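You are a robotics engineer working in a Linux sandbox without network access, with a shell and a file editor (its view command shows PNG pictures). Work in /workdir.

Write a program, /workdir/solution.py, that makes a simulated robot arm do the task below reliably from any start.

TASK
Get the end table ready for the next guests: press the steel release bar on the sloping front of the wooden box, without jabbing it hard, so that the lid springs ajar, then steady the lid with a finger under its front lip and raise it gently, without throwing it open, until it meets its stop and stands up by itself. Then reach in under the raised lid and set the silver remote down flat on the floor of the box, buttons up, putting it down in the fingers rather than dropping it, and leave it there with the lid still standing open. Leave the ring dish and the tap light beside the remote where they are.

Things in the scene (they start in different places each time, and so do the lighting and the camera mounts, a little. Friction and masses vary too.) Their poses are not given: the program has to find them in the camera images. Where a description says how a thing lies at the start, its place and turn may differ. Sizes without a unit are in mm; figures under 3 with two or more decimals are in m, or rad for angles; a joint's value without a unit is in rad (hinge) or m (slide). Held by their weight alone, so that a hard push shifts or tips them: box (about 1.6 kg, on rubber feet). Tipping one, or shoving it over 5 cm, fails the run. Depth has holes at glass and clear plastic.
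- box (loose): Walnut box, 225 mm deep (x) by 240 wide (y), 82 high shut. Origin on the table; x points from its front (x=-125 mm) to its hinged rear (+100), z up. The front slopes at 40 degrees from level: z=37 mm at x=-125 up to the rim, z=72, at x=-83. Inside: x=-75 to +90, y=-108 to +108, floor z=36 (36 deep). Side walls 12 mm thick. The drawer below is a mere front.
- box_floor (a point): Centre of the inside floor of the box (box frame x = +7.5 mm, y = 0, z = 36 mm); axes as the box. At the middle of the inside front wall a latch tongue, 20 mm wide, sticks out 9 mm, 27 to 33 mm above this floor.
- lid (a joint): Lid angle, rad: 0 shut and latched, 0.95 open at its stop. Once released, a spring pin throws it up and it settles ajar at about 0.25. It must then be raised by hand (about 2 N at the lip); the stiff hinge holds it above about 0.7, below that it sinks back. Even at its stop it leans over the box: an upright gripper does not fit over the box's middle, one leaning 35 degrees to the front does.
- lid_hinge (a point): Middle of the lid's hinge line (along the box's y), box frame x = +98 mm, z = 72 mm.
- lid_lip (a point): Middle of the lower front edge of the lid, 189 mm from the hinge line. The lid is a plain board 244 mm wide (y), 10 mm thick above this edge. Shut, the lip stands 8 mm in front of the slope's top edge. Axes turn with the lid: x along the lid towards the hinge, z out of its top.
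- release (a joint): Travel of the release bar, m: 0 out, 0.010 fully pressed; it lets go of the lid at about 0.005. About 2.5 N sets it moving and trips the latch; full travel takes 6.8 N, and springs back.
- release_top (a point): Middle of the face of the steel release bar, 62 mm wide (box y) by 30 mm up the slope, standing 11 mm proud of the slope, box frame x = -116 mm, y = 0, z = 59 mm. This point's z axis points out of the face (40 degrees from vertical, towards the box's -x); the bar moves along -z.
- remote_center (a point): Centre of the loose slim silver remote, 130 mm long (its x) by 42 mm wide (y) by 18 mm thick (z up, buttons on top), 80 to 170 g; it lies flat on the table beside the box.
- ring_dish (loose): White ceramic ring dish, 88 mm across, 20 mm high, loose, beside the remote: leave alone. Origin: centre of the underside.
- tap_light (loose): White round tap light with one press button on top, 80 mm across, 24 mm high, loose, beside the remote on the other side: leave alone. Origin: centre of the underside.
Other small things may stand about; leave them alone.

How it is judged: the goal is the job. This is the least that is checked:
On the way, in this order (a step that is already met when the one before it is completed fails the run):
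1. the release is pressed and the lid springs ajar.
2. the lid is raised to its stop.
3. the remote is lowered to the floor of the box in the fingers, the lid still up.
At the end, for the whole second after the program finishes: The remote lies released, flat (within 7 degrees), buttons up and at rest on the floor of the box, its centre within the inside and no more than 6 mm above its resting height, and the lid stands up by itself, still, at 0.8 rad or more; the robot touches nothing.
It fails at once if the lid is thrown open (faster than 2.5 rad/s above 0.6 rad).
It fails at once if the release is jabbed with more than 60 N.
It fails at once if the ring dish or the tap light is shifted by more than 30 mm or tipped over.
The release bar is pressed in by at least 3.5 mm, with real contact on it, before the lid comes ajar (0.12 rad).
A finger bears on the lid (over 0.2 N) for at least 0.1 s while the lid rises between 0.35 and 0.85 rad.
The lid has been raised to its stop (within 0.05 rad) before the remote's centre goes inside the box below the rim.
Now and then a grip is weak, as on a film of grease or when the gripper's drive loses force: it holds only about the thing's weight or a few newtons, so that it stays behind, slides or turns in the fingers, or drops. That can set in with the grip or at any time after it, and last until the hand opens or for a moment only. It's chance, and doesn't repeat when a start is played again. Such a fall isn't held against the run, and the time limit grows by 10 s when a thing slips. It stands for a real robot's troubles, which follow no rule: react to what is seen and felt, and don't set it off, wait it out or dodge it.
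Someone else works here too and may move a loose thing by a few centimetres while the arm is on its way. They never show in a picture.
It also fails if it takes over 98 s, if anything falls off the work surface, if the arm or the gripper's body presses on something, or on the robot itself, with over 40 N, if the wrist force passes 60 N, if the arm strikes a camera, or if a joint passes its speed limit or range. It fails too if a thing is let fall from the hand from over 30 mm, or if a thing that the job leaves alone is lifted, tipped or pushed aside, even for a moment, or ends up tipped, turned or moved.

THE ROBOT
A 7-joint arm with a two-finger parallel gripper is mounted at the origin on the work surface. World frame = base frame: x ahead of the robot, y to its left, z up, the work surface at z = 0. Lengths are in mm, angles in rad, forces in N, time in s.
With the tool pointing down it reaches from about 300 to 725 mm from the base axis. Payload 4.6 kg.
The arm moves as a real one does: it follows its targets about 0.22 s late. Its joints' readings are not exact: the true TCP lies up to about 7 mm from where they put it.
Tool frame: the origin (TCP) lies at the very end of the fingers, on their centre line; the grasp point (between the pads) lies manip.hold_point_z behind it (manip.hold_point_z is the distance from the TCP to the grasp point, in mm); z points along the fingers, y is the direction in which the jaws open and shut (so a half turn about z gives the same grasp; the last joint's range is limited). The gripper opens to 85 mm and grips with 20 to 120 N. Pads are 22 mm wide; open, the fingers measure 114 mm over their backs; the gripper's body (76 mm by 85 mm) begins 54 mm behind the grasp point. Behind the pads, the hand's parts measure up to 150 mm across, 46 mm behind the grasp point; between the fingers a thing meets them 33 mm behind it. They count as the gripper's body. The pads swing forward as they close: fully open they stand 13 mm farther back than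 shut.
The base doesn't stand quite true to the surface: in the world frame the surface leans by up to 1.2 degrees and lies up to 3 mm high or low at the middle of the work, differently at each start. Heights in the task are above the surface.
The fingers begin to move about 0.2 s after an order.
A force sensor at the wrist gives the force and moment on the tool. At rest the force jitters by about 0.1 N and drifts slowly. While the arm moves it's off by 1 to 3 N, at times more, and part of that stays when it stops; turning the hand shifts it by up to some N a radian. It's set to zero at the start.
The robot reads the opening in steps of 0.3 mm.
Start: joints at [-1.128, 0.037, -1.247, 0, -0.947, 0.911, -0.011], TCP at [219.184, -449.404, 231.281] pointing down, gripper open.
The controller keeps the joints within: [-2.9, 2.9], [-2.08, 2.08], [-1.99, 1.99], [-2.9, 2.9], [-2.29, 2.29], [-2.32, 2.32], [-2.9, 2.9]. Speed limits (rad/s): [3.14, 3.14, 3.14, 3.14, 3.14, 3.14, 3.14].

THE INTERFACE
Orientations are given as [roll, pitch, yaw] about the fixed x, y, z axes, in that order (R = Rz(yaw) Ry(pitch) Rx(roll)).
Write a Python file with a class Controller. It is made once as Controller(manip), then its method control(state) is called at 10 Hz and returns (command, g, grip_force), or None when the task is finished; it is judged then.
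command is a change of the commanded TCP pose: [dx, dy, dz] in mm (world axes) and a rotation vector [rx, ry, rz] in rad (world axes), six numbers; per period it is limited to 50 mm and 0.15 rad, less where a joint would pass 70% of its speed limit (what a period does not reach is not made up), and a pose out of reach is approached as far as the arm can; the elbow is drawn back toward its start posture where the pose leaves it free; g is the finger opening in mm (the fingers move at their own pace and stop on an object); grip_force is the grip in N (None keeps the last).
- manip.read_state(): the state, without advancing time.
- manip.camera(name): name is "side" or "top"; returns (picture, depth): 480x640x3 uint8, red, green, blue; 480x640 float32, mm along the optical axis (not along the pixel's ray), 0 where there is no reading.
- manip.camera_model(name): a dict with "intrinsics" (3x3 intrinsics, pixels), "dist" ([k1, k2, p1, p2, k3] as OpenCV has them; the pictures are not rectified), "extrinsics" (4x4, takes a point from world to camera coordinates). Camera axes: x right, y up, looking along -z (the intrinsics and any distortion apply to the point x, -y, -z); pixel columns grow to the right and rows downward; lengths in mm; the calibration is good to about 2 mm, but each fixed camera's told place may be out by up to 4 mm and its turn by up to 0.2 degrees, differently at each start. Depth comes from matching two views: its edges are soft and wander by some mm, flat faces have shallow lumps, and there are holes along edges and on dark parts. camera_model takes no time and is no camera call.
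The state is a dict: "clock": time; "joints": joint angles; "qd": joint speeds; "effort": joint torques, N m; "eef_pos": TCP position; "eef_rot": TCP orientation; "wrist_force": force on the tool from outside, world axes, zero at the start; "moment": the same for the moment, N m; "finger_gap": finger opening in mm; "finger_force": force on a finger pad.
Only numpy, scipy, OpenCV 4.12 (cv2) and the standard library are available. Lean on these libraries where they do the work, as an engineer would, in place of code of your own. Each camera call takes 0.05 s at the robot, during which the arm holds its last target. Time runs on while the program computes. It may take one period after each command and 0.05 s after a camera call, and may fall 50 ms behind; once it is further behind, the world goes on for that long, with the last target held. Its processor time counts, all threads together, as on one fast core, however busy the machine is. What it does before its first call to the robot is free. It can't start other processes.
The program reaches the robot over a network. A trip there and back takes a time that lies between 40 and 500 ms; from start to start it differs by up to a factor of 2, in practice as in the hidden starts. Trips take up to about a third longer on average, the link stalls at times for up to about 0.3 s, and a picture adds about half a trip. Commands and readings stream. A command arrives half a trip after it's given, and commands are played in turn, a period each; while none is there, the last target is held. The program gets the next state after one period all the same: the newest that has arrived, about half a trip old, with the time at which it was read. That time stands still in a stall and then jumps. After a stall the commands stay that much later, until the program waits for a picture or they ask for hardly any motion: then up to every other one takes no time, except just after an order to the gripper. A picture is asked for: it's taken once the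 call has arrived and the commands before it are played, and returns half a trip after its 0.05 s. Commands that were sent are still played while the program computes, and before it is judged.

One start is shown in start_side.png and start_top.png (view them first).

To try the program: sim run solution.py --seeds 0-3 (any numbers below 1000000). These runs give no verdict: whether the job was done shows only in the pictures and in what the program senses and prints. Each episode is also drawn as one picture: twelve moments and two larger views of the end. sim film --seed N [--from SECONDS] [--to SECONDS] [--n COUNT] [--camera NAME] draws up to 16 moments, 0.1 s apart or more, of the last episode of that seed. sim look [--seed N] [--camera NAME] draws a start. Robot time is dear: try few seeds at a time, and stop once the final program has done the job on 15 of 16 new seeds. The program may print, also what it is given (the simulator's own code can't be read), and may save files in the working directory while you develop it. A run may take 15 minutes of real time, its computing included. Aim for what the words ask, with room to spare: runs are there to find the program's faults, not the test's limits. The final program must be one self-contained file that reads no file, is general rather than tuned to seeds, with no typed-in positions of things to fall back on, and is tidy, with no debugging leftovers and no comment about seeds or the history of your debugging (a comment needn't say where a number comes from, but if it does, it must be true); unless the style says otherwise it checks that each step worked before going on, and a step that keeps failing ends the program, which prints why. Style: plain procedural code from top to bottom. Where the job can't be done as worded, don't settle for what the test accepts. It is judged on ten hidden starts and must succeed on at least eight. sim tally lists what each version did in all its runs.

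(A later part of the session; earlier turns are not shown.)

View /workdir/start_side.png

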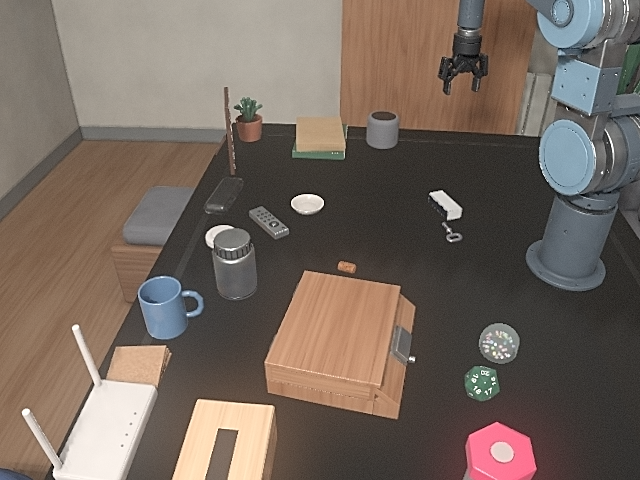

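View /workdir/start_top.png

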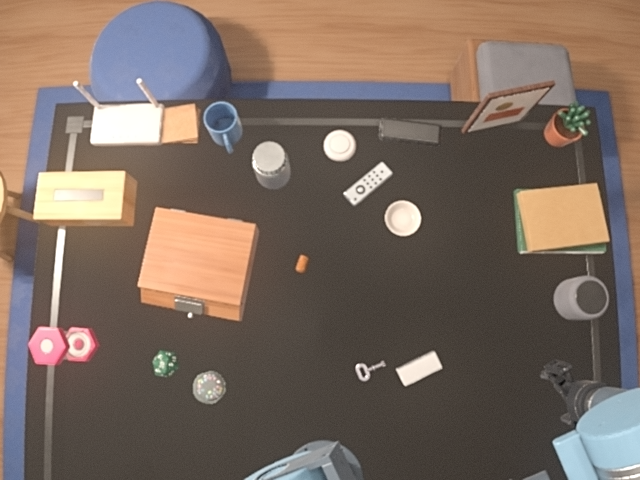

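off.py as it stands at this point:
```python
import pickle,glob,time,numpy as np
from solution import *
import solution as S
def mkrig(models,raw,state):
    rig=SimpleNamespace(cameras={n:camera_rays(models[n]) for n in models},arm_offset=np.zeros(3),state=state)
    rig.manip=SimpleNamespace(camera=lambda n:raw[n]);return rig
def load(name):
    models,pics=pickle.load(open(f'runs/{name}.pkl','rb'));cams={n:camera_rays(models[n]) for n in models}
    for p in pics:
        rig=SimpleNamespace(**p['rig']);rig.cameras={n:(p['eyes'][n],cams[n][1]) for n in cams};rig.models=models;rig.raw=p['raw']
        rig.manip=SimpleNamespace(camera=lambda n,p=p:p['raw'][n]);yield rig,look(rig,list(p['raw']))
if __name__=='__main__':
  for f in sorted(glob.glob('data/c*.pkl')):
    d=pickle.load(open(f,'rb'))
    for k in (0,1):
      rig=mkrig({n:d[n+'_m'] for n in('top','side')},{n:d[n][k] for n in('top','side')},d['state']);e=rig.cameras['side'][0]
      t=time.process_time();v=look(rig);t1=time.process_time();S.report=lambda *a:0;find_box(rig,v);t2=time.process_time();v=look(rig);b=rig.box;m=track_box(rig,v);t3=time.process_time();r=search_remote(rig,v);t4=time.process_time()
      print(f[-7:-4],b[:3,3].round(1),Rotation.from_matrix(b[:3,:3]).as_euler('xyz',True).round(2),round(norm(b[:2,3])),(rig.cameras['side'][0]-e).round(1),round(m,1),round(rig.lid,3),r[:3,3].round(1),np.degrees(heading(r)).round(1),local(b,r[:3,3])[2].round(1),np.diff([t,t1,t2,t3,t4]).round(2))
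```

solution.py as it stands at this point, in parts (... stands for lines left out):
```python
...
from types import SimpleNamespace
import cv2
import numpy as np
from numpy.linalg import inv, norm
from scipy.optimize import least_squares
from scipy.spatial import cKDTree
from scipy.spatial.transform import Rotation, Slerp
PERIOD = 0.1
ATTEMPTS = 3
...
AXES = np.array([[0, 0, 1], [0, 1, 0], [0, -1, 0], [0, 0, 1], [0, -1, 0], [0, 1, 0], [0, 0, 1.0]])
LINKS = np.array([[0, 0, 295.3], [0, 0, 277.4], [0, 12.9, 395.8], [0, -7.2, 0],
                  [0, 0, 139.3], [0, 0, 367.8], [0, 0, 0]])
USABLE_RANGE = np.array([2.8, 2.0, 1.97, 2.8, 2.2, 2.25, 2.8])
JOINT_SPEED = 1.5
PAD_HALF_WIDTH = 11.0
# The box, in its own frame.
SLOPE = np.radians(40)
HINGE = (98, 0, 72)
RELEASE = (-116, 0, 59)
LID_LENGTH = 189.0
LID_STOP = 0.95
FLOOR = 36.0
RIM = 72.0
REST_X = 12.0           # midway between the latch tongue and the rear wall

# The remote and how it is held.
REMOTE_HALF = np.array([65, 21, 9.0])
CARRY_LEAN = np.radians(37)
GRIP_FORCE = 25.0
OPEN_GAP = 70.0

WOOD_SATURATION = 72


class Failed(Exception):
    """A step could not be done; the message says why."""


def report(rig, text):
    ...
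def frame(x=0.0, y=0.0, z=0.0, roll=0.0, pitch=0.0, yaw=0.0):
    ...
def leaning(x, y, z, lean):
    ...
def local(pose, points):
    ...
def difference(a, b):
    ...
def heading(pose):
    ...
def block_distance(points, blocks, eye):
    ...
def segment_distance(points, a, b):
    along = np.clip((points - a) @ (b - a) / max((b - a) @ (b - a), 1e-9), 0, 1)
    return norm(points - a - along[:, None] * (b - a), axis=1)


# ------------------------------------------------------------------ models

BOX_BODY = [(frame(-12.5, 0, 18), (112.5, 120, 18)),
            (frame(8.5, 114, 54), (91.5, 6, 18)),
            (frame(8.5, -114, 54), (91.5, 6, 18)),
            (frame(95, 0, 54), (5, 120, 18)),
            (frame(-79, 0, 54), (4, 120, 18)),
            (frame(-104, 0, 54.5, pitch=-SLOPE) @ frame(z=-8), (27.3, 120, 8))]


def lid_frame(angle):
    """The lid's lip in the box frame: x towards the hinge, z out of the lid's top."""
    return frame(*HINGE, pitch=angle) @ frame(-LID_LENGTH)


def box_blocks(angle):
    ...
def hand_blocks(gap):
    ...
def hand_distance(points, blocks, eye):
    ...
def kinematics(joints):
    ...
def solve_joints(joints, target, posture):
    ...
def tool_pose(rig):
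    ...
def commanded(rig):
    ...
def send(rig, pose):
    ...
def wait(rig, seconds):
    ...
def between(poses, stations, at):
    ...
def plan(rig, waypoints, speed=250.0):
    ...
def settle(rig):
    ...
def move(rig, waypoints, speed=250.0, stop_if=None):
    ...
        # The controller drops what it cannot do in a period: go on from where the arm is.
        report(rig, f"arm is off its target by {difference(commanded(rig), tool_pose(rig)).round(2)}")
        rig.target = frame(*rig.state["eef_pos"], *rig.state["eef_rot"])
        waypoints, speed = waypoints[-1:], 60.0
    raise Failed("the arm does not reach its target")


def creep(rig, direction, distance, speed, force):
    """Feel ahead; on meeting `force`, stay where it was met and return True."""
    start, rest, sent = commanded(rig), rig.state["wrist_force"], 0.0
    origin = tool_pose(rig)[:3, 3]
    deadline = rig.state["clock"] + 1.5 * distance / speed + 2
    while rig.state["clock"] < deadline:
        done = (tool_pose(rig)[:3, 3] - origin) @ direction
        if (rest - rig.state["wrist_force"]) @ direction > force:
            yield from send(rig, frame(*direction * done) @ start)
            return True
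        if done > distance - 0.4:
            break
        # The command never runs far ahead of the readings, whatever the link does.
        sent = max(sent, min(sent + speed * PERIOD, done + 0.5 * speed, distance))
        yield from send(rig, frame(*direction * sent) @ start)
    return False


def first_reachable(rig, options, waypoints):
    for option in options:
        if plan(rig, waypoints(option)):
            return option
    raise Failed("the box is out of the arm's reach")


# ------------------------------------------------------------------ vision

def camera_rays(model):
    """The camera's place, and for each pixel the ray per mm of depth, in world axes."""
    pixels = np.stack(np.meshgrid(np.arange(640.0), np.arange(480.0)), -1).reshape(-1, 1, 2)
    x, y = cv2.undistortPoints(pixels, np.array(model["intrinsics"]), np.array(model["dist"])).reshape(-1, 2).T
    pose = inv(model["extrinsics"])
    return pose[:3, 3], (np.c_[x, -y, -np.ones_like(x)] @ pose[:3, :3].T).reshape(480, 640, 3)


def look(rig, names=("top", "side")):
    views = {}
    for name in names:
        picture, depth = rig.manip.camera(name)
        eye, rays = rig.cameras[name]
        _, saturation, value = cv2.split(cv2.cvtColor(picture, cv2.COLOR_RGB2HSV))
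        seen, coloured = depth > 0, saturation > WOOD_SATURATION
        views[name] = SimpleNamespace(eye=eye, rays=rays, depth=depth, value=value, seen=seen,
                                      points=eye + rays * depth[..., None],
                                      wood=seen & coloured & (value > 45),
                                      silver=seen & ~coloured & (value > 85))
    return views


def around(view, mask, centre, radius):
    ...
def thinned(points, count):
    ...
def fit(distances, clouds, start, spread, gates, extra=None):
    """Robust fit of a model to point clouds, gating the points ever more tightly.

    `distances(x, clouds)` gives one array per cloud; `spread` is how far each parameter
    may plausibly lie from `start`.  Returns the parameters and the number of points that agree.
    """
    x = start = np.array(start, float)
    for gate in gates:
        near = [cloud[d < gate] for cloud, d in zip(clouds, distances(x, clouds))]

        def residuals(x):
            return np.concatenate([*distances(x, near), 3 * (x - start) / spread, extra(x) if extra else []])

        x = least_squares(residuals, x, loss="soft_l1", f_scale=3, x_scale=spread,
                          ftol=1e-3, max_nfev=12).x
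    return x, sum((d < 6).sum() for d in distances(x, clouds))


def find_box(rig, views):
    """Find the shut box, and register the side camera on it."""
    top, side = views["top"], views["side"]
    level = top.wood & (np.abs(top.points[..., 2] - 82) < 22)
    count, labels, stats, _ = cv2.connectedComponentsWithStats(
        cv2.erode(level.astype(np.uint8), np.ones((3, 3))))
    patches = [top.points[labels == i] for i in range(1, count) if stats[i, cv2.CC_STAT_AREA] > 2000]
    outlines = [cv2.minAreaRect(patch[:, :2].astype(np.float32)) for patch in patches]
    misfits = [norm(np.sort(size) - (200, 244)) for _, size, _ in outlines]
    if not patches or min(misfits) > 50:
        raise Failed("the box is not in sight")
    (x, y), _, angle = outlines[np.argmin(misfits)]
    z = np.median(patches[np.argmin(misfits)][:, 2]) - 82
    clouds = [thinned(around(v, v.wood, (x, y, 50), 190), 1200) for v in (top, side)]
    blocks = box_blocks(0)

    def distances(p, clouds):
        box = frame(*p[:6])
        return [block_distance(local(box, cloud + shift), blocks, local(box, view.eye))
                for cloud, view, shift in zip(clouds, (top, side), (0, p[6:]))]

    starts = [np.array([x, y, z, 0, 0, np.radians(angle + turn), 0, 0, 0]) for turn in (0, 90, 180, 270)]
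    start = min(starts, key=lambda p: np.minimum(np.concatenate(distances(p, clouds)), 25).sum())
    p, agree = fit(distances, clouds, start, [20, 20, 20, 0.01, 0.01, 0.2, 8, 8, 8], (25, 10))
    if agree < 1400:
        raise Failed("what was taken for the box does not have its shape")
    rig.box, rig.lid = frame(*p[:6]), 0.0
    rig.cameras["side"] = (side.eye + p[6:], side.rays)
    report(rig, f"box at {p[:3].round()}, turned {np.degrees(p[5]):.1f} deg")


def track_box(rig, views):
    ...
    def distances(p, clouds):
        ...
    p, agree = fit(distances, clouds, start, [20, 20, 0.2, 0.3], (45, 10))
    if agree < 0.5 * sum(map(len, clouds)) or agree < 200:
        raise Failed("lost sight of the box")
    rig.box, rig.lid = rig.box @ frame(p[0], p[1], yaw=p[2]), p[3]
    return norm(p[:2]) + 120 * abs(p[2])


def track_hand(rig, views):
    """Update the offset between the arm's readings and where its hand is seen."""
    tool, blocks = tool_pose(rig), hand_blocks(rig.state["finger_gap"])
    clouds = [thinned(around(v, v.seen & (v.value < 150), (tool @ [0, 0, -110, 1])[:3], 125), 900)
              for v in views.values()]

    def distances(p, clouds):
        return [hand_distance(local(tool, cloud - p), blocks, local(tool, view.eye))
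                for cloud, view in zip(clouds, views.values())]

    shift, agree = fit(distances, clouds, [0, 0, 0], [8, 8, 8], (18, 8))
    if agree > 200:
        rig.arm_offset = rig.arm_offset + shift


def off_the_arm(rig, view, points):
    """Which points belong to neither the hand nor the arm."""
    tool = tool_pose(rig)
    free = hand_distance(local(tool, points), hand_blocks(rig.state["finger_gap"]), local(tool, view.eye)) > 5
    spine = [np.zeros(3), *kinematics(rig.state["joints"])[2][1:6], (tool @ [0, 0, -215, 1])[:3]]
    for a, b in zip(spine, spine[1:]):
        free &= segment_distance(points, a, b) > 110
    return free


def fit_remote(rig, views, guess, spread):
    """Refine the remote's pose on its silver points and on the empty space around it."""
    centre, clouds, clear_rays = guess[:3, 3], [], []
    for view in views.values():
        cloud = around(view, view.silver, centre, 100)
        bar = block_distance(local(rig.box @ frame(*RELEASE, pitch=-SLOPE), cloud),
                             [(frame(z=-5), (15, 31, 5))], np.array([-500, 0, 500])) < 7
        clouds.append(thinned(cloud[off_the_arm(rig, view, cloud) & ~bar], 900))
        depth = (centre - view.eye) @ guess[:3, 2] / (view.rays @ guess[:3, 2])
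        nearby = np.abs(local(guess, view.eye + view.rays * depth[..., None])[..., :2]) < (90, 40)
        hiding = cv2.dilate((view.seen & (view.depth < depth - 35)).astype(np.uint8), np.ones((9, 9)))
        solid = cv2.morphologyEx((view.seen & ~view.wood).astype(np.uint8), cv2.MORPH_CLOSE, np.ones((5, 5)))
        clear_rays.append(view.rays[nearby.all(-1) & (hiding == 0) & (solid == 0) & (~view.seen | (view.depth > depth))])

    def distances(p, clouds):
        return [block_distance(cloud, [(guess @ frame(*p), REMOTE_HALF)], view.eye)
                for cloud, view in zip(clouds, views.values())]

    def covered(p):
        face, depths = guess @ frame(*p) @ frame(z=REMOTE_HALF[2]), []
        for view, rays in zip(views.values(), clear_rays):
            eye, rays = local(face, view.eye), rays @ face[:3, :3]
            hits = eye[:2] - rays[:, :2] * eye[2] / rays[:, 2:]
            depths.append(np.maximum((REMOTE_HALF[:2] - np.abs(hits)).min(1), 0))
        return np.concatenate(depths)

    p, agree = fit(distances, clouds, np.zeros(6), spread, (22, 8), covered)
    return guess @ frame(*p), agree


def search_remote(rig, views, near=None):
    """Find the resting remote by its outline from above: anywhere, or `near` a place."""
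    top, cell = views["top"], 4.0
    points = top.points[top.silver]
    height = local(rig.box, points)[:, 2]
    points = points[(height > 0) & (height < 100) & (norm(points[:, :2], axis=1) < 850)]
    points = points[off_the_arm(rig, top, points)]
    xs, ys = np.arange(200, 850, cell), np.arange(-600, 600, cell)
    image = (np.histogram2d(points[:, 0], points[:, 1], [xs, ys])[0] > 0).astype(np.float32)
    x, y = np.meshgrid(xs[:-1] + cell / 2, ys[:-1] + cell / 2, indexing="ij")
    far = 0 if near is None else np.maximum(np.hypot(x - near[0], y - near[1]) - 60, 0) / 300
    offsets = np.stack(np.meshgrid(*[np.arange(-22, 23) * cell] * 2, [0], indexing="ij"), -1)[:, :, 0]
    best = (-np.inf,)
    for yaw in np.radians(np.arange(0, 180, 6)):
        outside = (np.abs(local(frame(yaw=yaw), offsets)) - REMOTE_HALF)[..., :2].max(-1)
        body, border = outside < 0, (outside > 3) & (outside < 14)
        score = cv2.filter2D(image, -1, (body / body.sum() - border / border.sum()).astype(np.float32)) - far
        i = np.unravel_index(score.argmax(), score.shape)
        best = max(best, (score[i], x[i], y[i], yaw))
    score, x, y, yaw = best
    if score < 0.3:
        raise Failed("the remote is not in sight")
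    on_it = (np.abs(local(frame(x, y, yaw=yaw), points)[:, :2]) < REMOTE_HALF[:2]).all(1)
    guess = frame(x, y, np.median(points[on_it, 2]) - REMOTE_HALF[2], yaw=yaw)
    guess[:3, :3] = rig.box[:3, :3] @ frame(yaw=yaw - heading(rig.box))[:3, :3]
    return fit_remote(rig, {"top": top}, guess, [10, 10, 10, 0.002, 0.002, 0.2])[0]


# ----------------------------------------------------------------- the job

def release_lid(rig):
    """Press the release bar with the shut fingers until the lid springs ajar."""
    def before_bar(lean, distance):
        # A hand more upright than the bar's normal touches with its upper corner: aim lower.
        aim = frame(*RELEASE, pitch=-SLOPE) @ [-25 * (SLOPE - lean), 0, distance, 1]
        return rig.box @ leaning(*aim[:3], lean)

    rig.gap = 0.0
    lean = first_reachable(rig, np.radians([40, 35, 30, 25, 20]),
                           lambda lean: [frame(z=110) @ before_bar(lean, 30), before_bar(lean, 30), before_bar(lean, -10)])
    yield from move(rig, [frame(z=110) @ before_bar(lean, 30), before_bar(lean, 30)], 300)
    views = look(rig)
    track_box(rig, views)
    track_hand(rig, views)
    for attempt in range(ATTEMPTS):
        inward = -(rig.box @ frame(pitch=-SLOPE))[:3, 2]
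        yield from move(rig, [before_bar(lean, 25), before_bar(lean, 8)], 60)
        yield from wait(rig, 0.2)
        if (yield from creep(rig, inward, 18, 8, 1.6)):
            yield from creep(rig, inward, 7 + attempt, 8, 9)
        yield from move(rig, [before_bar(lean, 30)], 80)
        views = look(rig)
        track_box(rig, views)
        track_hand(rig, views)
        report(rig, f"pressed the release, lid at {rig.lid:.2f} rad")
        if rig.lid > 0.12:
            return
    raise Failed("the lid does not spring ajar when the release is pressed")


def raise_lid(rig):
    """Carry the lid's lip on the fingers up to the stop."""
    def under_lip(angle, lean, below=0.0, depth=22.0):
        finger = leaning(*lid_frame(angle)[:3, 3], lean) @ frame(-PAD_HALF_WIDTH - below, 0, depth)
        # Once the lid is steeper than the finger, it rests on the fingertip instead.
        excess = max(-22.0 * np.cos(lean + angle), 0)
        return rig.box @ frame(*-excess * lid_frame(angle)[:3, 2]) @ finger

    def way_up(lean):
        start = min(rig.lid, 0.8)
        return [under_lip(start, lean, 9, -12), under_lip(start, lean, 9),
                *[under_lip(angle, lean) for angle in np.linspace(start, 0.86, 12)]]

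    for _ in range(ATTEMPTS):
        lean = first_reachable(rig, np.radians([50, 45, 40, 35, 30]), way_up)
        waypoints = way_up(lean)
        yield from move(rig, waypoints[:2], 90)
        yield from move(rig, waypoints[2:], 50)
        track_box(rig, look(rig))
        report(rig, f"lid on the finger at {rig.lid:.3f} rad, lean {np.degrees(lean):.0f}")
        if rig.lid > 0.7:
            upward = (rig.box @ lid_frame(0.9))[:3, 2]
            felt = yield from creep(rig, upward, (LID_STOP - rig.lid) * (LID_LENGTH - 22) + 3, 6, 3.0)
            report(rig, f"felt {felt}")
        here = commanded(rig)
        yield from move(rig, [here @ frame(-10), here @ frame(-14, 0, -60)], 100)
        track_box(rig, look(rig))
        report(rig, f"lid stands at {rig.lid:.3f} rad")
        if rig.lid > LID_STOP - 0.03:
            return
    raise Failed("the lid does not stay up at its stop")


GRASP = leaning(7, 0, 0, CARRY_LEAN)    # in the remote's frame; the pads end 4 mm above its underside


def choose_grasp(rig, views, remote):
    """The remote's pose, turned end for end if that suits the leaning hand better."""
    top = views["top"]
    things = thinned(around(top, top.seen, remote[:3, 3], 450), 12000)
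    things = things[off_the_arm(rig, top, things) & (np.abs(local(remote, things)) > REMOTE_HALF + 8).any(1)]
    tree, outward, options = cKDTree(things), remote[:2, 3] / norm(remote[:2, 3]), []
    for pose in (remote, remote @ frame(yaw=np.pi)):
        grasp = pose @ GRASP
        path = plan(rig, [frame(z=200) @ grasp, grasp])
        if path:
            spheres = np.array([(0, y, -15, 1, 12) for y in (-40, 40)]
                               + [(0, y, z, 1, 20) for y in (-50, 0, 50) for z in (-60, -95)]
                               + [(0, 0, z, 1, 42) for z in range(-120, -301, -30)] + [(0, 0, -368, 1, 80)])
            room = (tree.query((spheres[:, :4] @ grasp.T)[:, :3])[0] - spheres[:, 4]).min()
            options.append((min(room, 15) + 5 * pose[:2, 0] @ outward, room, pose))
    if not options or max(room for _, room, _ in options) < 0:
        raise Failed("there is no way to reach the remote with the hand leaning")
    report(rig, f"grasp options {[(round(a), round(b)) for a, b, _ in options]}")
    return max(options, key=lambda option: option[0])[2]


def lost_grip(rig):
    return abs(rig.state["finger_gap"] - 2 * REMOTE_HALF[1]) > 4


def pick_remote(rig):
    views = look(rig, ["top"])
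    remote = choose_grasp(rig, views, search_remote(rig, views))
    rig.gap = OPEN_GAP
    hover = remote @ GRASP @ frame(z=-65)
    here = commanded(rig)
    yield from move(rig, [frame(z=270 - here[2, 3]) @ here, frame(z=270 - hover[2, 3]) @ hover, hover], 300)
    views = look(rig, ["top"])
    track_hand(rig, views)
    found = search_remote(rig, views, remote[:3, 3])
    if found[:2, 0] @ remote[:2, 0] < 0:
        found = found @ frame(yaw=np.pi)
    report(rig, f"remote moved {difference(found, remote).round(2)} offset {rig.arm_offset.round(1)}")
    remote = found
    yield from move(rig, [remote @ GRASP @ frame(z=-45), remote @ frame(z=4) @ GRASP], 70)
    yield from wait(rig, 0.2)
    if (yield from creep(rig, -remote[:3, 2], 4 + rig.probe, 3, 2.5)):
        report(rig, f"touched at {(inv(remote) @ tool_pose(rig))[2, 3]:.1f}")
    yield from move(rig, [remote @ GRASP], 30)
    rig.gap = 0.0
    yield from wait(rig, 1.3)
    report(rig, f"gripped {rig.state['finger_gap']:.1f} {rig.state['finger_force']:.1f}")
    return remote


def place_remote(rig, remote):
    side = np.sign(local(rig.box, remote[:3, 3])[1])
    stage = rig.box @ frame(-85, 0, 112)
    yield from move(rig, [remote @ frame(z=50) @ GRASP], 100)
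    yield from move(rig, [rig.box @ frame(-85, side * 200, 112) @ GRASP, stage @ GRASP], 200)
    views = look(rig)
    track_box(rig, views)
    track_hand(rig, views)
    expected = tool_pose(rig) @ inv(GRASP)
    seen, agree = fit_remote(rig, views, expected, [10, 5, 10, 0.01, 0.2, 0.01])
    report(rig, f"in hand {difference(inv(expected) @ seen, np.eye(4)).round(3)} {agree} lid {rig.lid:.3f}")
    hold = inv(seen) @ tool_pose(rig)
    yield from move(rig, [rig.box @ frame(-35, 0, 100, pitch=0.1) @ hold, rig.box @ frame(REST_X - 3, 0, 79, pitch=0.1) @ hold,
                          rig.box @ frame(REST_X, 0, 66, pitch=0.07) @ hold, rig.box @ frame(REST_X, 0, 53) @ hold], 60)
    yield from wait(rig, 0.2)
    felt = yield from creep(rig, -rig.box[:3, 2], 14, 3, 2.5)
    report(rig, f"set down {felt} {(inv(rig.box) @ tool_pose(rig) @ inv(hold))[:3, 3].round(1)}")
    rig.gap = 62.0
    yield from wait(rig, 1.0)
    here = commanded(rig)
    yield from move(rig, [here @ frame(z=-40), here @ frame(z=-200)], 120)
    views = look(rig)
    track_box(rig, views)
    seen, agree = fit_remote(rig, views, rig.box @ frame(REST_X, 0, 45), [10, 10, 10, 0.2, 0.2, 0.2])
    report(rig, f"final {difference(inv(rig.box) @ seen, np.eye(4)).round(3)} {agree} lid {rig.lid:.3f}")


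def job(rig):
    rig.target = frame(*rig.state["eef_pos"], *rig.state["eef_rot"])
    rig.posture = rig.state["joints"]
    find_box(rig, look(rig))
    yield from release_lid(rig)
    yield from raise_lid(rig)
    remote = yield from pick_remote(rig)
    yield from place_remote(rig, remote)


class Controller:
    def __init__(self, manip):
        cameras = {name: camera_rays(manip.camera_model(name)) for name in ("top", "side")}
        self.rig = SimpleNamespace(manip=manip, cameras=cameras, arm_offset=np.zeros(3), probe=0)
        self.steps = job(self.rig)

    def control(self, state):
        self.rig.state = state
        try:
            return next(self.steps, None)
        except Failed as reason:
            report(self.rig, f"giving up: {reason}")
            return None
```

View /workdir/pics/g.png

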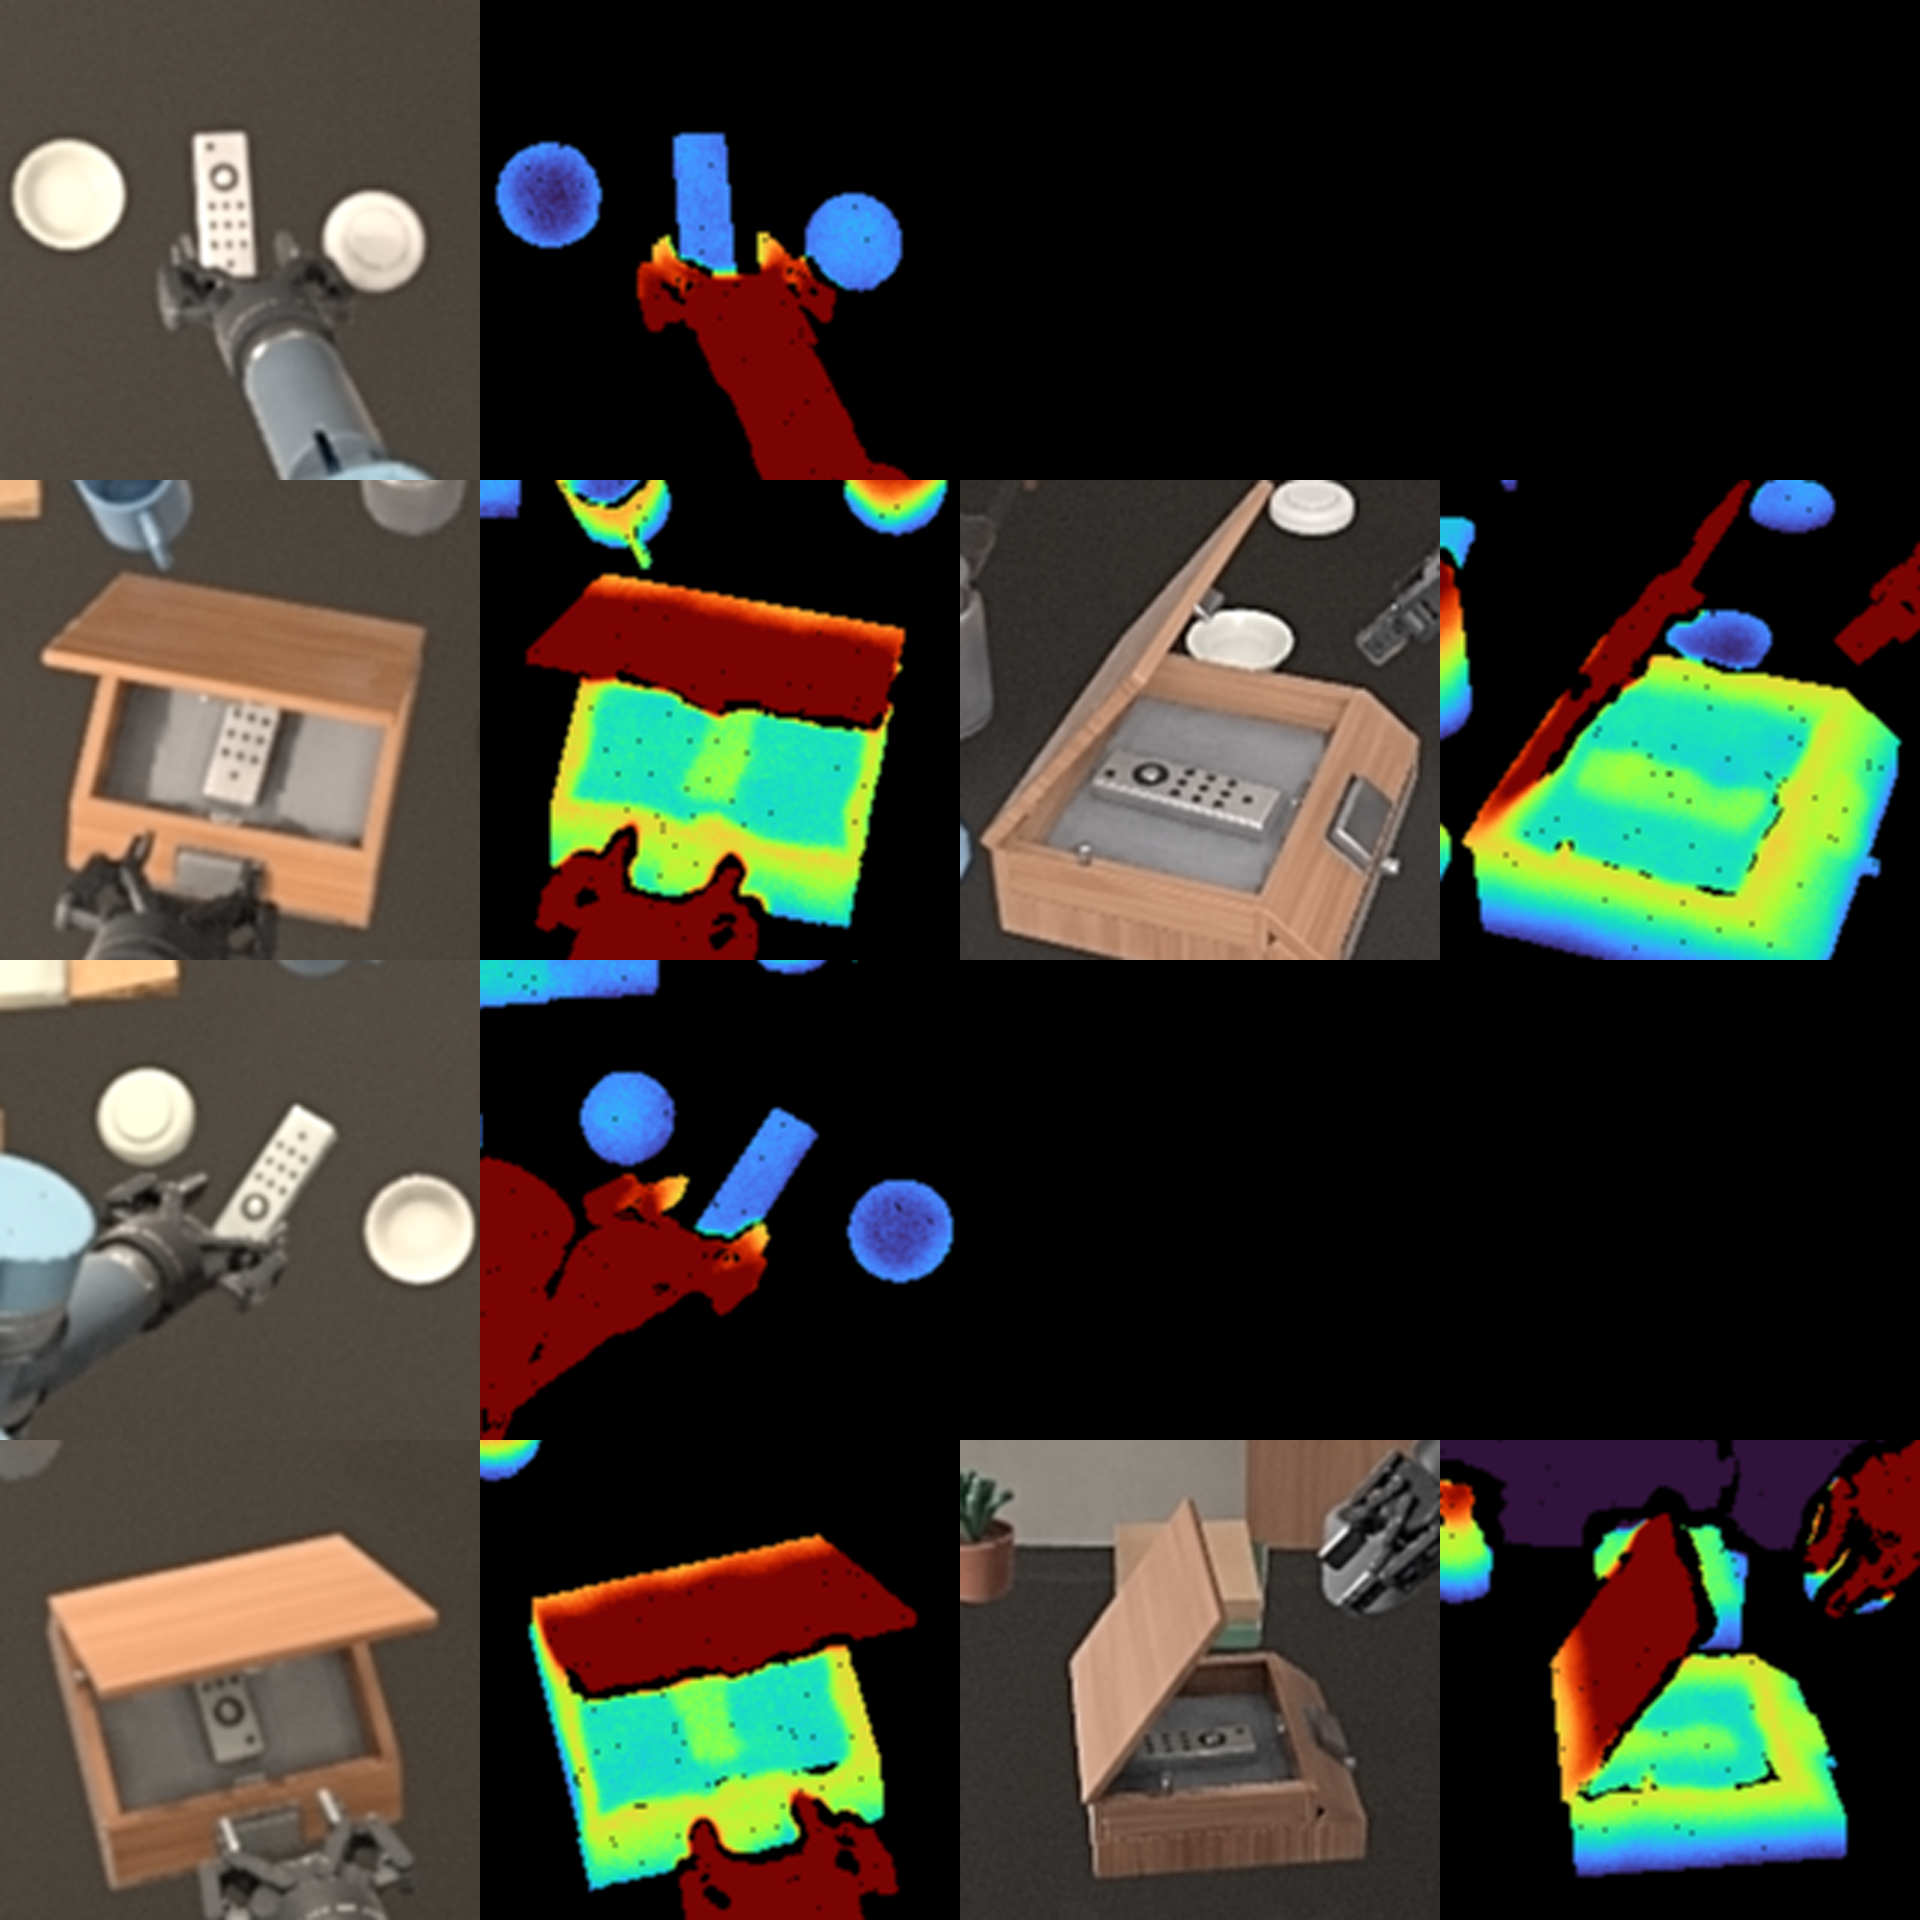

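```bash
cd /workdir; python3 - <<'E'
s=open('solution.py').read()
def rep(a,b):
    global s
    assert s.count(a)==1,a
    s=s.replace(a,b)
def span(a,b,new):
    global s
    i=s.index(a);j=s.index(b,i) if b else len(s)
    s=s[:i]+new+s[j:]
rep('''RIM = 72.0
REST_X = 12.0           # midway between the latch tongue and the rear wall
''','''FLOOR_X = 7.5
OFF_CENTRE = 42.0       # clears the latch tongue and the hook under the middle of the lid
''')
rep("OPEN_GAP = 70.0\n","")
rep("WOOD_SATURATION = 72","WOOD_SATURATION = 80")
span("def creep(","def first_reachable",'''def creep(rig, direction, distance, speed, force):
    """Feel ahead; on meeting `force` more than at the outset, stay there and return True."""
    start, rest, sent = commanded(rig), rig.state["wrist_force"], 0.0
    origin = tool_pose(rig)[:3, 3]
    deadline = rig.state["clock"] + 1.5 * distance / speed + 2
    while rig.state["clock"] < deadline:
        done = (tool_pose(rig)[:3, 3] - origin) @ direction
        if (rest - rig.state["wrist_force"]) @ direction > force:
            yield from send(rig, frame(*direction * done) @ start)
            return True
        if sent >= distance:
            deadline = min(deadline, rig.state["clock"] + 0.6)
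        # The command never runs far ahead of the readings, whatever the link does.
        sent = max(sent, min(sent + speed * PERIOD, done + 0.55 * speed, distance))
        yield from send(rig, frame(*direction * sent) @ start)
    return False


def set_fingers(rig, gap):
    """Open or close the fingers and wait until they have stopped."""
    rig.gap = gap
    yield from wait(rig, 0.7)
    for _ in range(8):
        before = rig.state["finger_gap"]
        yield from wait(rig, 0.15)
        if abs(rig.state["finger_gap"] - before) < 0.5:
            return


''')
rep('''                                      wood=seen & coloured & (value > 45),
                                      silver=seen & ~coloured & (value > 85))''','''                                      wood=seen & coloured & (value > 45), grey=seen & ~coloured)''')
rep('''    may plausibly lie from `start`.  Returns the parameters and the number of points that agree.
    """
    x = start = np.array(start, float)
''','''    may plausibly lie from `start` (0: fixed).  Returns the parameters and how many points agree.
    """
    start, spread, units = np.array(start, float), np.array(spread), np.zeros(len(start))
''')
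span("    for gate in gates:","def find_box",'''    for gate in gates:
        near = [cloud[d < gate] for cloud, d in zip(clouds, distances(start + units * spread, clouds))]

        def residuals(units):
            x = start + units * spread
            return np.concatenate([*distances(x, near), 3 * units, extra(x) if extra else []])

        units = least_squares(residuals, units, loss="soft_l1", f_scale=3, ftol=1e-3, max_nfev=12).x
    x = start + units * spread
    return x, sum((d < 6).sum() for d in distances(x, clouds))


''')
span("def track_hand","# ----------------------------------------------------------------- the job",'''def track_hand(rig, views):
    """Update the offset between the arm's readings and where its hand is seen."""
    tool, blocks = tool_pose(rig), hand_blocks(rig.state["finger_gap"])
    clouds = [around(v, v.seen & ~v.wood, (tool @ [0, 0, -115, 1])[:3], 105) for v in views.values()]
    clouds = [thinned(cloud[local(tool, cloud)[:, 2] < -40], 900) for cloud in clouds]

    def distances(p, clouds):
        return [hand_distance(local(tool, cloud - p), blocks, local(tool, view.eye))
                for cloud, view in zip(clouds, views.values())]

    shift, agree = fit(distances, clouds, [0, 0, 0], [8, 8, 8], (18, 8))
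    if agree > 200:
        rig.arm_offset = rig.arm_offset + shift


def things_mask(rig, view, centre, radius):
    """Pixels near a place that show neither the robot nor the floor of the box."""
    mask = view.seen & (np.abs(view.points - centre) < radius).all(-1) & (view.points[..., 2] > -40)
    points, tool = view.points[mask], tool_pose(rig)
    keep = (np.abs(local(rig.box @ frame(FLOOR_X, 0, FLOOR), points)) > (90, 115, 9)).any(1)
    spine = [np.zeros(3), *kinematics(rig.state["joints"])[2][1:6], (tool @ [0, 0, -230, 1])[:3]]
    for a, b in zip(spine, spine[1:]):
        keep &= segment_distance(points, a, b) > 120
    close = norm(points - tool[:3, 3], axis=1) < 200
    keep[close] &= hand_distance(local(tool, points[close]), hand_blocks(rig.state["finger_gap"]),
                                 local(tool, view.eye)) > 5
    mask[mask] = keep
    return mask


def silver_mask(rig, view, centre, radius):
    """Pixels near a place that may show the remote."""
    mask = things_mask(rig, view, centre, radius) & view.grey
    bar = rig.box @ frame(*RELEASE, pitch=-SLOPE) @ frame(z=-8)
    mask[mask] = (np.abs(local(bar, view.points[mask])) > (24, 38, 15)).any(1)
    return mask


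def fit_remote(rig, views, guess, spread):
    """Refine the remote's pose on its points and on the empty space around it."""
    clouds, clear_rays = [], []
    for view in views.values():
        silver = silver_mask(rig, view, guess[:3, 3], 100).astype(np.uint8)
        silver = cv2.morphologyEx(silver, cv2.MORPH_CLOSE, np.ones((3, 3)))
        clouds.append(thinned(view.points[view.seen & (cv2.erode(silver, np.ones((3, 3))) > 0)], 900))
        top_face = guess @ frame(z=REMOTE_HALF[2])
        depth = (top_face[:3, 3] - view.eye) @ guess[:3, 2] / (view.rays @ guess[:3, 2])
        nearby = (np.abs(local(guess, view.eye + view.rays * depth[..., None])[..., :2]) < (95, 40)).all(-1)
        hiding = cv2.dilate((view.seen & (view.depth < depth - 25)).astype(np.uint8), np.ones((9, 9)))
        through = ~view.seen | (view.depth > depth + 8)
        clear_rays.append(view.rays[nearby & through & (hiding == 0) & (silver == 0)])

    def distances(p, clouds):
        return [block_distance(cloud, [(guess @ frame(*p), REMOTE_HALF)], view.eye)
                for cloud, view in zip(clouds, views.values())]

    def covered(p):
        face, overlaps = guess @ frame(*p) @ frame(z=REMOTE_HALF[2]), []
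        for view, rays in zip(views.values(), clear_rays):
            eye, rays = local(face, view.eye), rays @ face[:3, :3]
            hits = eye[:2] - rays[:, :2] * eye[2] / rays[:, 2:]
            overlaps.append(np.maximum((REMOTE_HALF[:2] - np.abs(hits)).min(1), 0))
        return np.concatenate(overlaps)

    p, agree = fit(distances, clouds, np.zeros(6), spread, (20, 8), covered)
    return guess @ frame(*p), agree


def find_remote(rig, views, near=None):
    """Find the resting remote by its outline from above: anywhere, or `near` a place."""
    top, cell = views["top"], 4.0
    centre, radius = ((550, 0, 0), 520) if near is None else (near, 260)
    points = top.points[silver_mask(rig, top, centre, radius) & (top.value > 70)]
    points = points[local(rig.box, points)[:, 2] < 105]
    xs, ys = (np.arange(middle - radius, middle + radius, cell) for middle in centre[:2])
    image = (np.histogram2d(points[:, 0], points[:, 1], [xs, ys])[0] > 0).astype(np.float32)
    x, y = np.meshgrid(xs[:-1] + cell / 2, ys[:-1] + cell / 2, indexing="ij")
    unlikely = np.abs(np.hypot(x, y) - 600) > 220
    offsets = np.stack(np.meshgrid(*[np.arange(-22, 23) * cell] * 2, [0], indexing="ij"), -1)[:, :, 0]
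    best = (-np.inf,)
    for yaw in np.radians(np.arange(0, 180, 6)):
        outside = (np.abs(local(frame(yaw=yaw), offsets)) - REMOTE_HALF)[..., :2].max(-1)
        body, border = outside < 0, (outside > 3) & (outside < 14)
        kernel = body / body.sum() - 1.5 * border / border.sum()
        score = cv2.filter2D(image, -1, kernel.astype(np.float32)) - unlikely
        i = np.unravel_index(score.argmax(), score.shape)
        best = max(best, (score[i], x[i], y[i], yaw))
    score, x, y, yaw = best
    if score < 0.25:
        raise Failed("the remote is not in sight")
    on_it = (np.abs(local(frame(x, y, yaw=yaw), points)[:, :2]) < REMOTE_HALF[:2]).all(1)
    centre = local(rig.box, np.array([x, y, np.median(points[on_it, 2]) - REMOTE_HALF[2]]))
    guess = rig.box @ frame(*centre, yaw=yaw - heading(rig.box))
    views = views if in_box(rig, guess) else {"top": top}
    flat = fit_remote(rig, views, guess, [15, 10, 10, 0, 0, 0.2])[0]
    propped = fit_remote(rig, views, flat, [15, 10, 10, 0, 0.3, 0.2])[0]
    return propped if tilt(rig, propped) > 0.12 else flat


def in_box(rig, pose):
    return (np.abs(local(rig.box, pose[:3, 3])[:2] - (FLOOR_X, 0)) < (83, 108)).all()


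def tilt(rig, pose):
    return np.arccos(min(pose[:3, 2] @ rig.box[:3, 2], 1))


def shows_buttons(views, remote):
    """Whether the remote's upper face has dark spots on it."""
    top = views["top"]
    face = top.seen & (np.abs(local(remote @ frame(z=9), top.points)) < (58, 15, 9)).all(-1)
    return face.any() and np.mean(top.value[face] < 0.8 * np.median(top.value[face])) > 0.04


''')
span("def raise_lid",None,'''def raise_lid(rig):
    """Carry the lid's lip on the shut fingers up to the stop."""
    aside = OFF_CENTRE * np.sign(rig.box[:2, 1] @ rig.box[:2, 3])

    def under_lip(angle, lean, below=0.0, depth=20.0):
        lip = frame(y=aside) @ lid_frame(angle)
        finger = leaning(*lip[:3, 3], lean) @ frame(-PAD_HALF_WIDTH - below, 0, depth)
        # Once the lid is steeper than the finger, it rests on the fingertip instead.
        excess = max(-20.0 * np.cos(lean + angle), 0)
        return rig.box @ frame(*-excess * lip[:3, 2]) @ finger

    def way_up(lean):
        start = min(rig.lid, 0.84)
        return [under_lip(start, lean, 9, -14), under_lip(start, lean, 9),
                *[under_lip(angle, lean) for angle in np.linspace(start, 0.88, 12)]]

    for _ in range(ATTEMPTS):
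        rig.gap = 0.0
        waypoints = way_up(first_reachable(rig, np.radians([50, 45, 40, 35, 30]), way_up))
        yield from move(rig, waypoints[:2], 90)
        yield from move(rig, waypoints[2:], 45)
        track_box(rig, look(rig))
        report(rig, f"lid on the finger at {rig.lid:.3f} rad")
        if rig.lid > 0.7:
            upward = (rig.box @ lid_frame(0.92))[:3, 2]
            felt = yield from creep(rig, upward, max(LID_STOP - rig.lid, 0) * (LID_LENGTH - 20) + 3, 5, 2.2)
            report(rig, f"felt {felt}")
        here = commanded(rig)
        yield from move(rig, [here @ frame(-10), here @ frame(-14, 0, -60)], 100)
        track_box(rig, look(rig))
        report(rig, f"the lid stands at {rig.lid:.3f} rad")
        if rig.lid > LID_STOP - 0.025:
            return
    raise Failed("the lid does not stay up at its stop")


def hand_room(things, grasp, gap):
    """The least clearance between the things and the hand on its last stretch to a grasp."""
    spheres = np.array([(side * (gap / 2 + 3), -16, 11) for side in (-1, 1)]
                       + [(side * (gap / 2 + 12), -52, 15) for side in (-1, 1)]
                       + [(y, -100, 20) for y in (-48, 0, 48)]
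                       + [(0, z, 40) for z in range(-135, -301, -30)] + [(0, -368, 80)])
    centres = [(grasp @ [0, y, z - back, 1])[:3] for y, z, _ in spheres for back in (0, 20, 40)]
    return (things.query(centres)[0] - np.repeat(spheres[:, 2], 3)).min()


def choose_grasp(rig, views, remote):
    """The remote's pose, turned end for end if that suits the leaning hand better, and an opening."""
    top = views["top"]
    points = top.points[things_mask(rig, top, remote[:3, 3], 380)]
    points = points[(np.abs(local(remote, points)) > REMOTE_HALF + (10, 7, 20)).any(1)]
    things, outward, options = cKDTree(points), remote[:2, 3] / norm(remote[:2, 3]), []
    for pose in (remote, remote @ frame(yaw=np.pi)):
        if plan(rig, [frame(z=200) @ pose @ GRASP, pose @ GRASP]):
            for gap in (70.0, 58.0):
                room = hand_room(things, pose @ GRASP, gap)
                if room > 0:
                    options.append((min(room, 10) + 5 * pose[:2, 0] @ outward + gap / 6, pose, gap))
    if not options:
        raise Failed("the leaning hand has no room to reach the remote")
    return max(options, key=lambda option: option[0])[1:]


def holding(rig):
    return abs(rig.state["finger_gap"] - 2 * REMOTE_HALF[1]) < 4


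def pick_remote(rig, views, remote):
    """Close the fingers on the remote; returns where it lay, or None if there is no firm grip."""
    for _ in range(ATTEMPTS + 1):
        remote, rig.gap = choose_grasp(rig, views, remote)
        here, hover = commanded(rig), remote @ GRASP @ frame(z=-65)
        waypoints, way = [hover], difference(hover, here)
        if norm(way[:3]) > 70 or norm(way[3:]) > 0.7:
            above = hover @ frame(z=-65)
            over_lid = max(rig.box[2, 3] + 265, here[2, 3])
            waypoints = [frame(z=over_lid - here[2, 3]) @ here, frame(z=over_lid - above[2, 3]) @ above, above, hover]
        yield from move(rig, waypoints, 300)
        views = look(rig, ("top", "side") if in_box(rig, remote) else ("top",))
        track_hand(rig, views)
        seen, gap = choose_grasp(rig, views, find_remote(rig, views, remote[:3, 3]))
        moved, remote = difference(seen, remote), seen
        report(rig, f"moved {moved.round(2)} gap {gap} offset {rig.arm_offset.round(1)}")
        if norm(moved[:3]) < 10 and norm(moved[3:]) < 0.15:
            break
        report(rig, f"the remote has moved by {norm(moved[:3]):.0f} mm")
    else:
        raise Failed("the remote keeps moving")
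    rig.gap = gap
    yield from move(rig, [remote @ GRASP @ frame(z=-50), remote @ frame(z=4) @ GRASP], 60)
    if (yield from creep(rig, -remote[:3, 2], 4, 4, 3.0)):
        report(rig, "the fingers touched down early")
        yield from move(rig, [frame(z=8) @ commanded(rig)], 30)
    for _ in range(2):
        yield from set_fingers(rig, 0.0)
        if holding(rig) and rig.state["finger_force"] > GRIP_FORCE / 2:
            return remote
        report(rig, f"no firm grip: opening {rig.state['finger_gap']:.1f} mm, {rig.state['finger_force']:.1f} N")
        yield from set_fingers(rig, gap)
    return None


def set_down(rig, rest, height):
    """From `height` above its resting pose, lower the remote until it is borne, and let go."""
    yield from wait(rig, 0.2)
    borne = yield from creep(rig, -rest[:3, 2], height + 8, 3.5, 4.0)
    report(rig, f"set down {borne} {(inv(rest) @ tool_pose(rig) @ inv(GRASP))[:3, 3].round(1)}")
    gently = borne and holding(rig)
    yield from set_fingers(rig, 60.0)
    return gently


def carry_remote(rig, views, remote):
    """Take the gripped remote into the box and set it down; False if it was lost or put back."""
    side = np.sign(local(rig.box, remote[:3, 3])[1])

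    def held_at(x, y, z, pitch=0.0):
        return rig.box @ frame(x, side * y, z, pitch=pitch) @ GRASP

    def dropped():
        return not holding(rig)

    if in_box(rig, remote):
        way_in = [frame(z=22) @ commanded(rig)]
    else:
        beside = held_at(-25, 205, 104)
        top = views["top"]
        points = top.points[things_mask(rig, top, remote[:3, 3], 500) & ~top.wood]
        below = segment_distance(points * [1, 1, 0], remote[:3, 3] * [1, 1, 0], beside[:3, 3] * [1, 1, 0]) < 80
        lift = np.percentile(np.r_[points[below, 2], remote[2, 3]], 99) + 35 - remote[2, 3]
        lifted = frame(z=lift) @ commanded(rig)
        if not ((yield from move(rig, [lifted], 80, dropped)) and (yield from move(rig, [beside], 200, dropped))):
            return False
        views = look(rig)
        track_box(rig, views)
        track_hand(rig, views)
        if dropped():
            return False
        expected = tool_pose(rig) @ inv(GRASP)
        seen = max((fit_remote(rig, views, expected @ frame(pitch=pitch), [10, 2, 10, 0, 0.3, 0])
                    for pitch in (0,)), key=lambda result: result[1])[0]
        slip = difference(inv(expected) @ seen, np.eye(4))
        report(rig, f"in hand {slip.round(2)} lid {rig.lid:.3f} offset {rig.arm_offset.round(1)}")
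        way_in = [held_at(-25, 205, 104), held_at(-25, OFF_CENTRE, 102)]
    way_down = [held_at(0, OFF_CENTRE, 85, 0.06), held_at(FLOOR_X, OFF_CENTRE, 67, 0.06),
                held_at(FLOOR_X, OFF_CENTRE, FLOOR + REMOTE_HALF[2] + 8)]
    if not (yield from move(rig, way_in + way_down, 75, dropped)):
        return False
    return (yield from set_down(rig, rig.box @ frame(FLOOR_X, side * OFF_CENTRE, FLOOR + REMOTE_HALF[2]), 8))


def stand_back(rig):
    """Draw the hand back along its fingers, out of the cameras' way, and look."""
    here = commanded(rig)
    back = first_reachable(rig, (190, 150, 110, 70), lambda distance: [here @ frame(z=-distance)])
    yield from move(rig, [here @ frame(z=-back)], 130)
    views = look(rig)
    track_box(rig, views)
    return views


def job(rig):
    rig.target = frame(*rig.state["eef_pos"], *rig.state["eef_rot"])
    rig.posture = rig.state["joints"]
    find_box(rig, look(rig))
    remote = find_remote(rig, look(rig, ("top",)))
    yield from release_lid(rig)
    yield from raise_lid(rig)
    views = look(rig, ("top",))
    for _ in range(ATTEMPTS + 1):
        lay = yield from pick_remote(rig, views, remote)
        placed = lay is not None and (yield from carry_remote(rig, views, lay))
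        near = tool_pose(rig)[:3, 3]
        views = yield from stand_back(rig)
        remote = find_remote(rig, views, near)
        report(rig, f"placed {placed} {difference(inv(rig.box) @ remote, np.eye(4)).round(2)} lid {rig.lid:.3f} buttons {shows_buttons(views, remote)}")
        if placed:
            return


class Controller:
    def __init__(self, manip):
        cameras = {name: camera_rays(manip.camera_model(name)) for name in ("top", "side")}
        self.rig = SimpleNamespace(manip=manip, cameras=cameras, arm_offset=np.zeros(3))
        self.steps = job(self.rig)

    def control(self, state):
        self.rig.state = state
        try:
            return next(self.steps, None)
        except Failed as reason:
            report(self.rig, f"giving up: {reason}")
            return None
''')
rep("def lid_frame","GRASP = leaning(7, 0, 1, CARRY_LEAN)    # in the remote's frame: the pads end 4 mm above its underside\n\n\ndef lid_frame")
rep("(frame(-104, 0, 54.5, pitch=-SLOPE) @ frame(z=-8), (27.3, 120, 8))]\n\n\n","(frame(-104, 0, 54.5, pitch=-SLOPE) @ frame(z=-8), (27.3, 120, 8))]\n")
open('solution.py','w').write(s)
E
sed -i 's/search_remote/find_remote/; s/for k in (0,1)/for k in (0,)/' off.py; OMP_NUM_THREADS=1 python3 off.py
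cat > t2.py <<'E'
from off import *
np.set_printoptions(suppress=True)
for name in('06f31','930d1'):
    L=list(load(name))
    for k in(1,2,-3,-2,-1):
        rig,v=L[k];track_hand(rig,v);print(k,rig.arm_offset.round(1))
    rig,v=L[-3];r=find_remote(rig,v,tool_pose(rig)[:3,3]);print(r[:3,3],heading(r),tilt(rig,r),shows_buttons(v,r))
    rig,v=L[-2];e=tool_pose(rig)@inv(GRASP);s,a=fit_remote(rig,v,e,[10,2,10,0,.3,0]);print(difference(inv(e)@s,np.eye(4)).round(2),a)
    rig,v=L[-1];track_box(rig,v);r=find_remote(rig,v,rig.box[:3,3]);print(difference(inv(rig.box)@r,np.eye(4)).round(2),shows_buttons(v,r))
E
python3 t2.py
```

```text
000 [609.  144.6   4.7] [  0.42   0.37 -11.15] 626 [4.7 1.4 3.9] 0.4 0.0 [ 611.  -220.6    8.6] 1.9 7.0 [0.1  0.13 0.4  0.8 ]
001 [ 568.4 -197.2   -6.2] [ 0.34  0.26 11.28] 602 [ 2.6  5.1 -6.6] 0.4 -0.0 [644.3 253.1   1.5] 145.7 5.9 [0.07 0.15 0.09 0.7 ]
002 [536.3 246.7  -6. ] [-0.09  0.76 -9.57] 590 [-2.8  0.9 -3.9] 0.3 -0.001 [ 599.4 -273.2    1.8] 137.3 9.0 [0.08 0.15 0.08 0.72]
003 [ 532.9 -182.    -4.4] [ 0.21 -1.2   1.77] 563 [ 4.  -2.7 -3. ] 0.2 -0.001 [664.8 114.    7.2] 22.7 7.6 [0.02 0.17 0.11 0.8 ]
004 [574.3 210.8   4.1] [ 0.68 -0.22 -9.21] 612 [ 0.5 -2.4  5.8] 0.2 -0.002 [ 679.9 -153.     9.9] 132.0 9.2 [0.01 0.16 0.09 0.7 ]
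005 [ 507.8 -292.   -13.6] [ 1.18  0.11 -4.26] 586 [-1.7 -2.  -8. ] 0.8 0.0 [537.5 152.5   3. ] 87.2 7.5 [0.01 0.15 0.07 0.65]
006 [526.3 283.4   3. ] [ 0.13  0.58 -2.7 ] 598 [-4.2 -4.8 -2.9] 0.5 -0.002 [ 598.4 -192.    11.4] 161.8 10.5 [0.01 0.13 0.07 0.63]
007 [ 5.521e+02 -2.422e+02  5.000e-01] [ 0.89 -0.61 -6.03] 603 [-3.7 -4.   0.6] 0.3 -0.0 [629.3 143.4  15.2] 139.8 8.3 [0.01 0.12 0.07 0.62]
008 [460.2 338.3   1.2] [-0.05  0.63  6.8 ] 571 [ 1.   0.7 -4. ] 1.1 -0.0 [ 590.7 -147.3    9.3] 131.2 8.4 [0.01 0.12 0.07 0.68]
009 [ 531.7 -203.9    1.9] [-0.13  0.57  6.63] 570 [5.1 0.9 8.5] 0.1 -0.0 [694.5 108.    6.4] 33.9 7.1 [0.02 0.22 0.07 0.79]
010 [593.3 128.5  -1.2] [ -0.6   -0.49 -11.04] 607 [-9.7  3.9  2.8] 0.4 -0.001 [ 634.6 -210.4   10.2] 38.1 7.1 [0.01 0.13 0.07 0.74]
011 [546.  155.6   3.3] [ 0.51  0.85 -7.95] 568 [ 0.2 -5.6 -1.5] 0.5 -0.0 [ 541.6 -293.7    4.8] 55.2 6.3 [0.02 0.14 0.07 0.64]
1 [ 1.  -2.2 -1.4]
2 [-0.1 -1.9 -0.1]
-3 [ 2.3  3.8 -1.7]
-2 [ 1.1 -0.4 -2.5]
-1 [ 0.8 -0.8 -1.5]
[ 606.5588672  -220.20233777    8.84786579] 0.025016074021233455 0.0 True
[ 3.21 -4.78  1.4  -0.    0.05 -0.  ] 1025
[ 9.87  1.56 44.19 -0.    0.    3.03] True
1 [-1.3  8.8 -8.7]
2 [-1.   7.9 -8.2]
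-3 [-5.3  3.7 -8.1]
-2 [-3.2  7.1 -9.3]
-1 [-1.6  8.7 -7.9]
[642.90379105 254.37820235   0.74896483] 2.569166859861521 2.1073424255447017e-08 True
[-2.68  1.35  4.35 -0.    0.06 -0.  ] 680
[16.54  0.5  43.39  0.   -0.   -0.06] True
```

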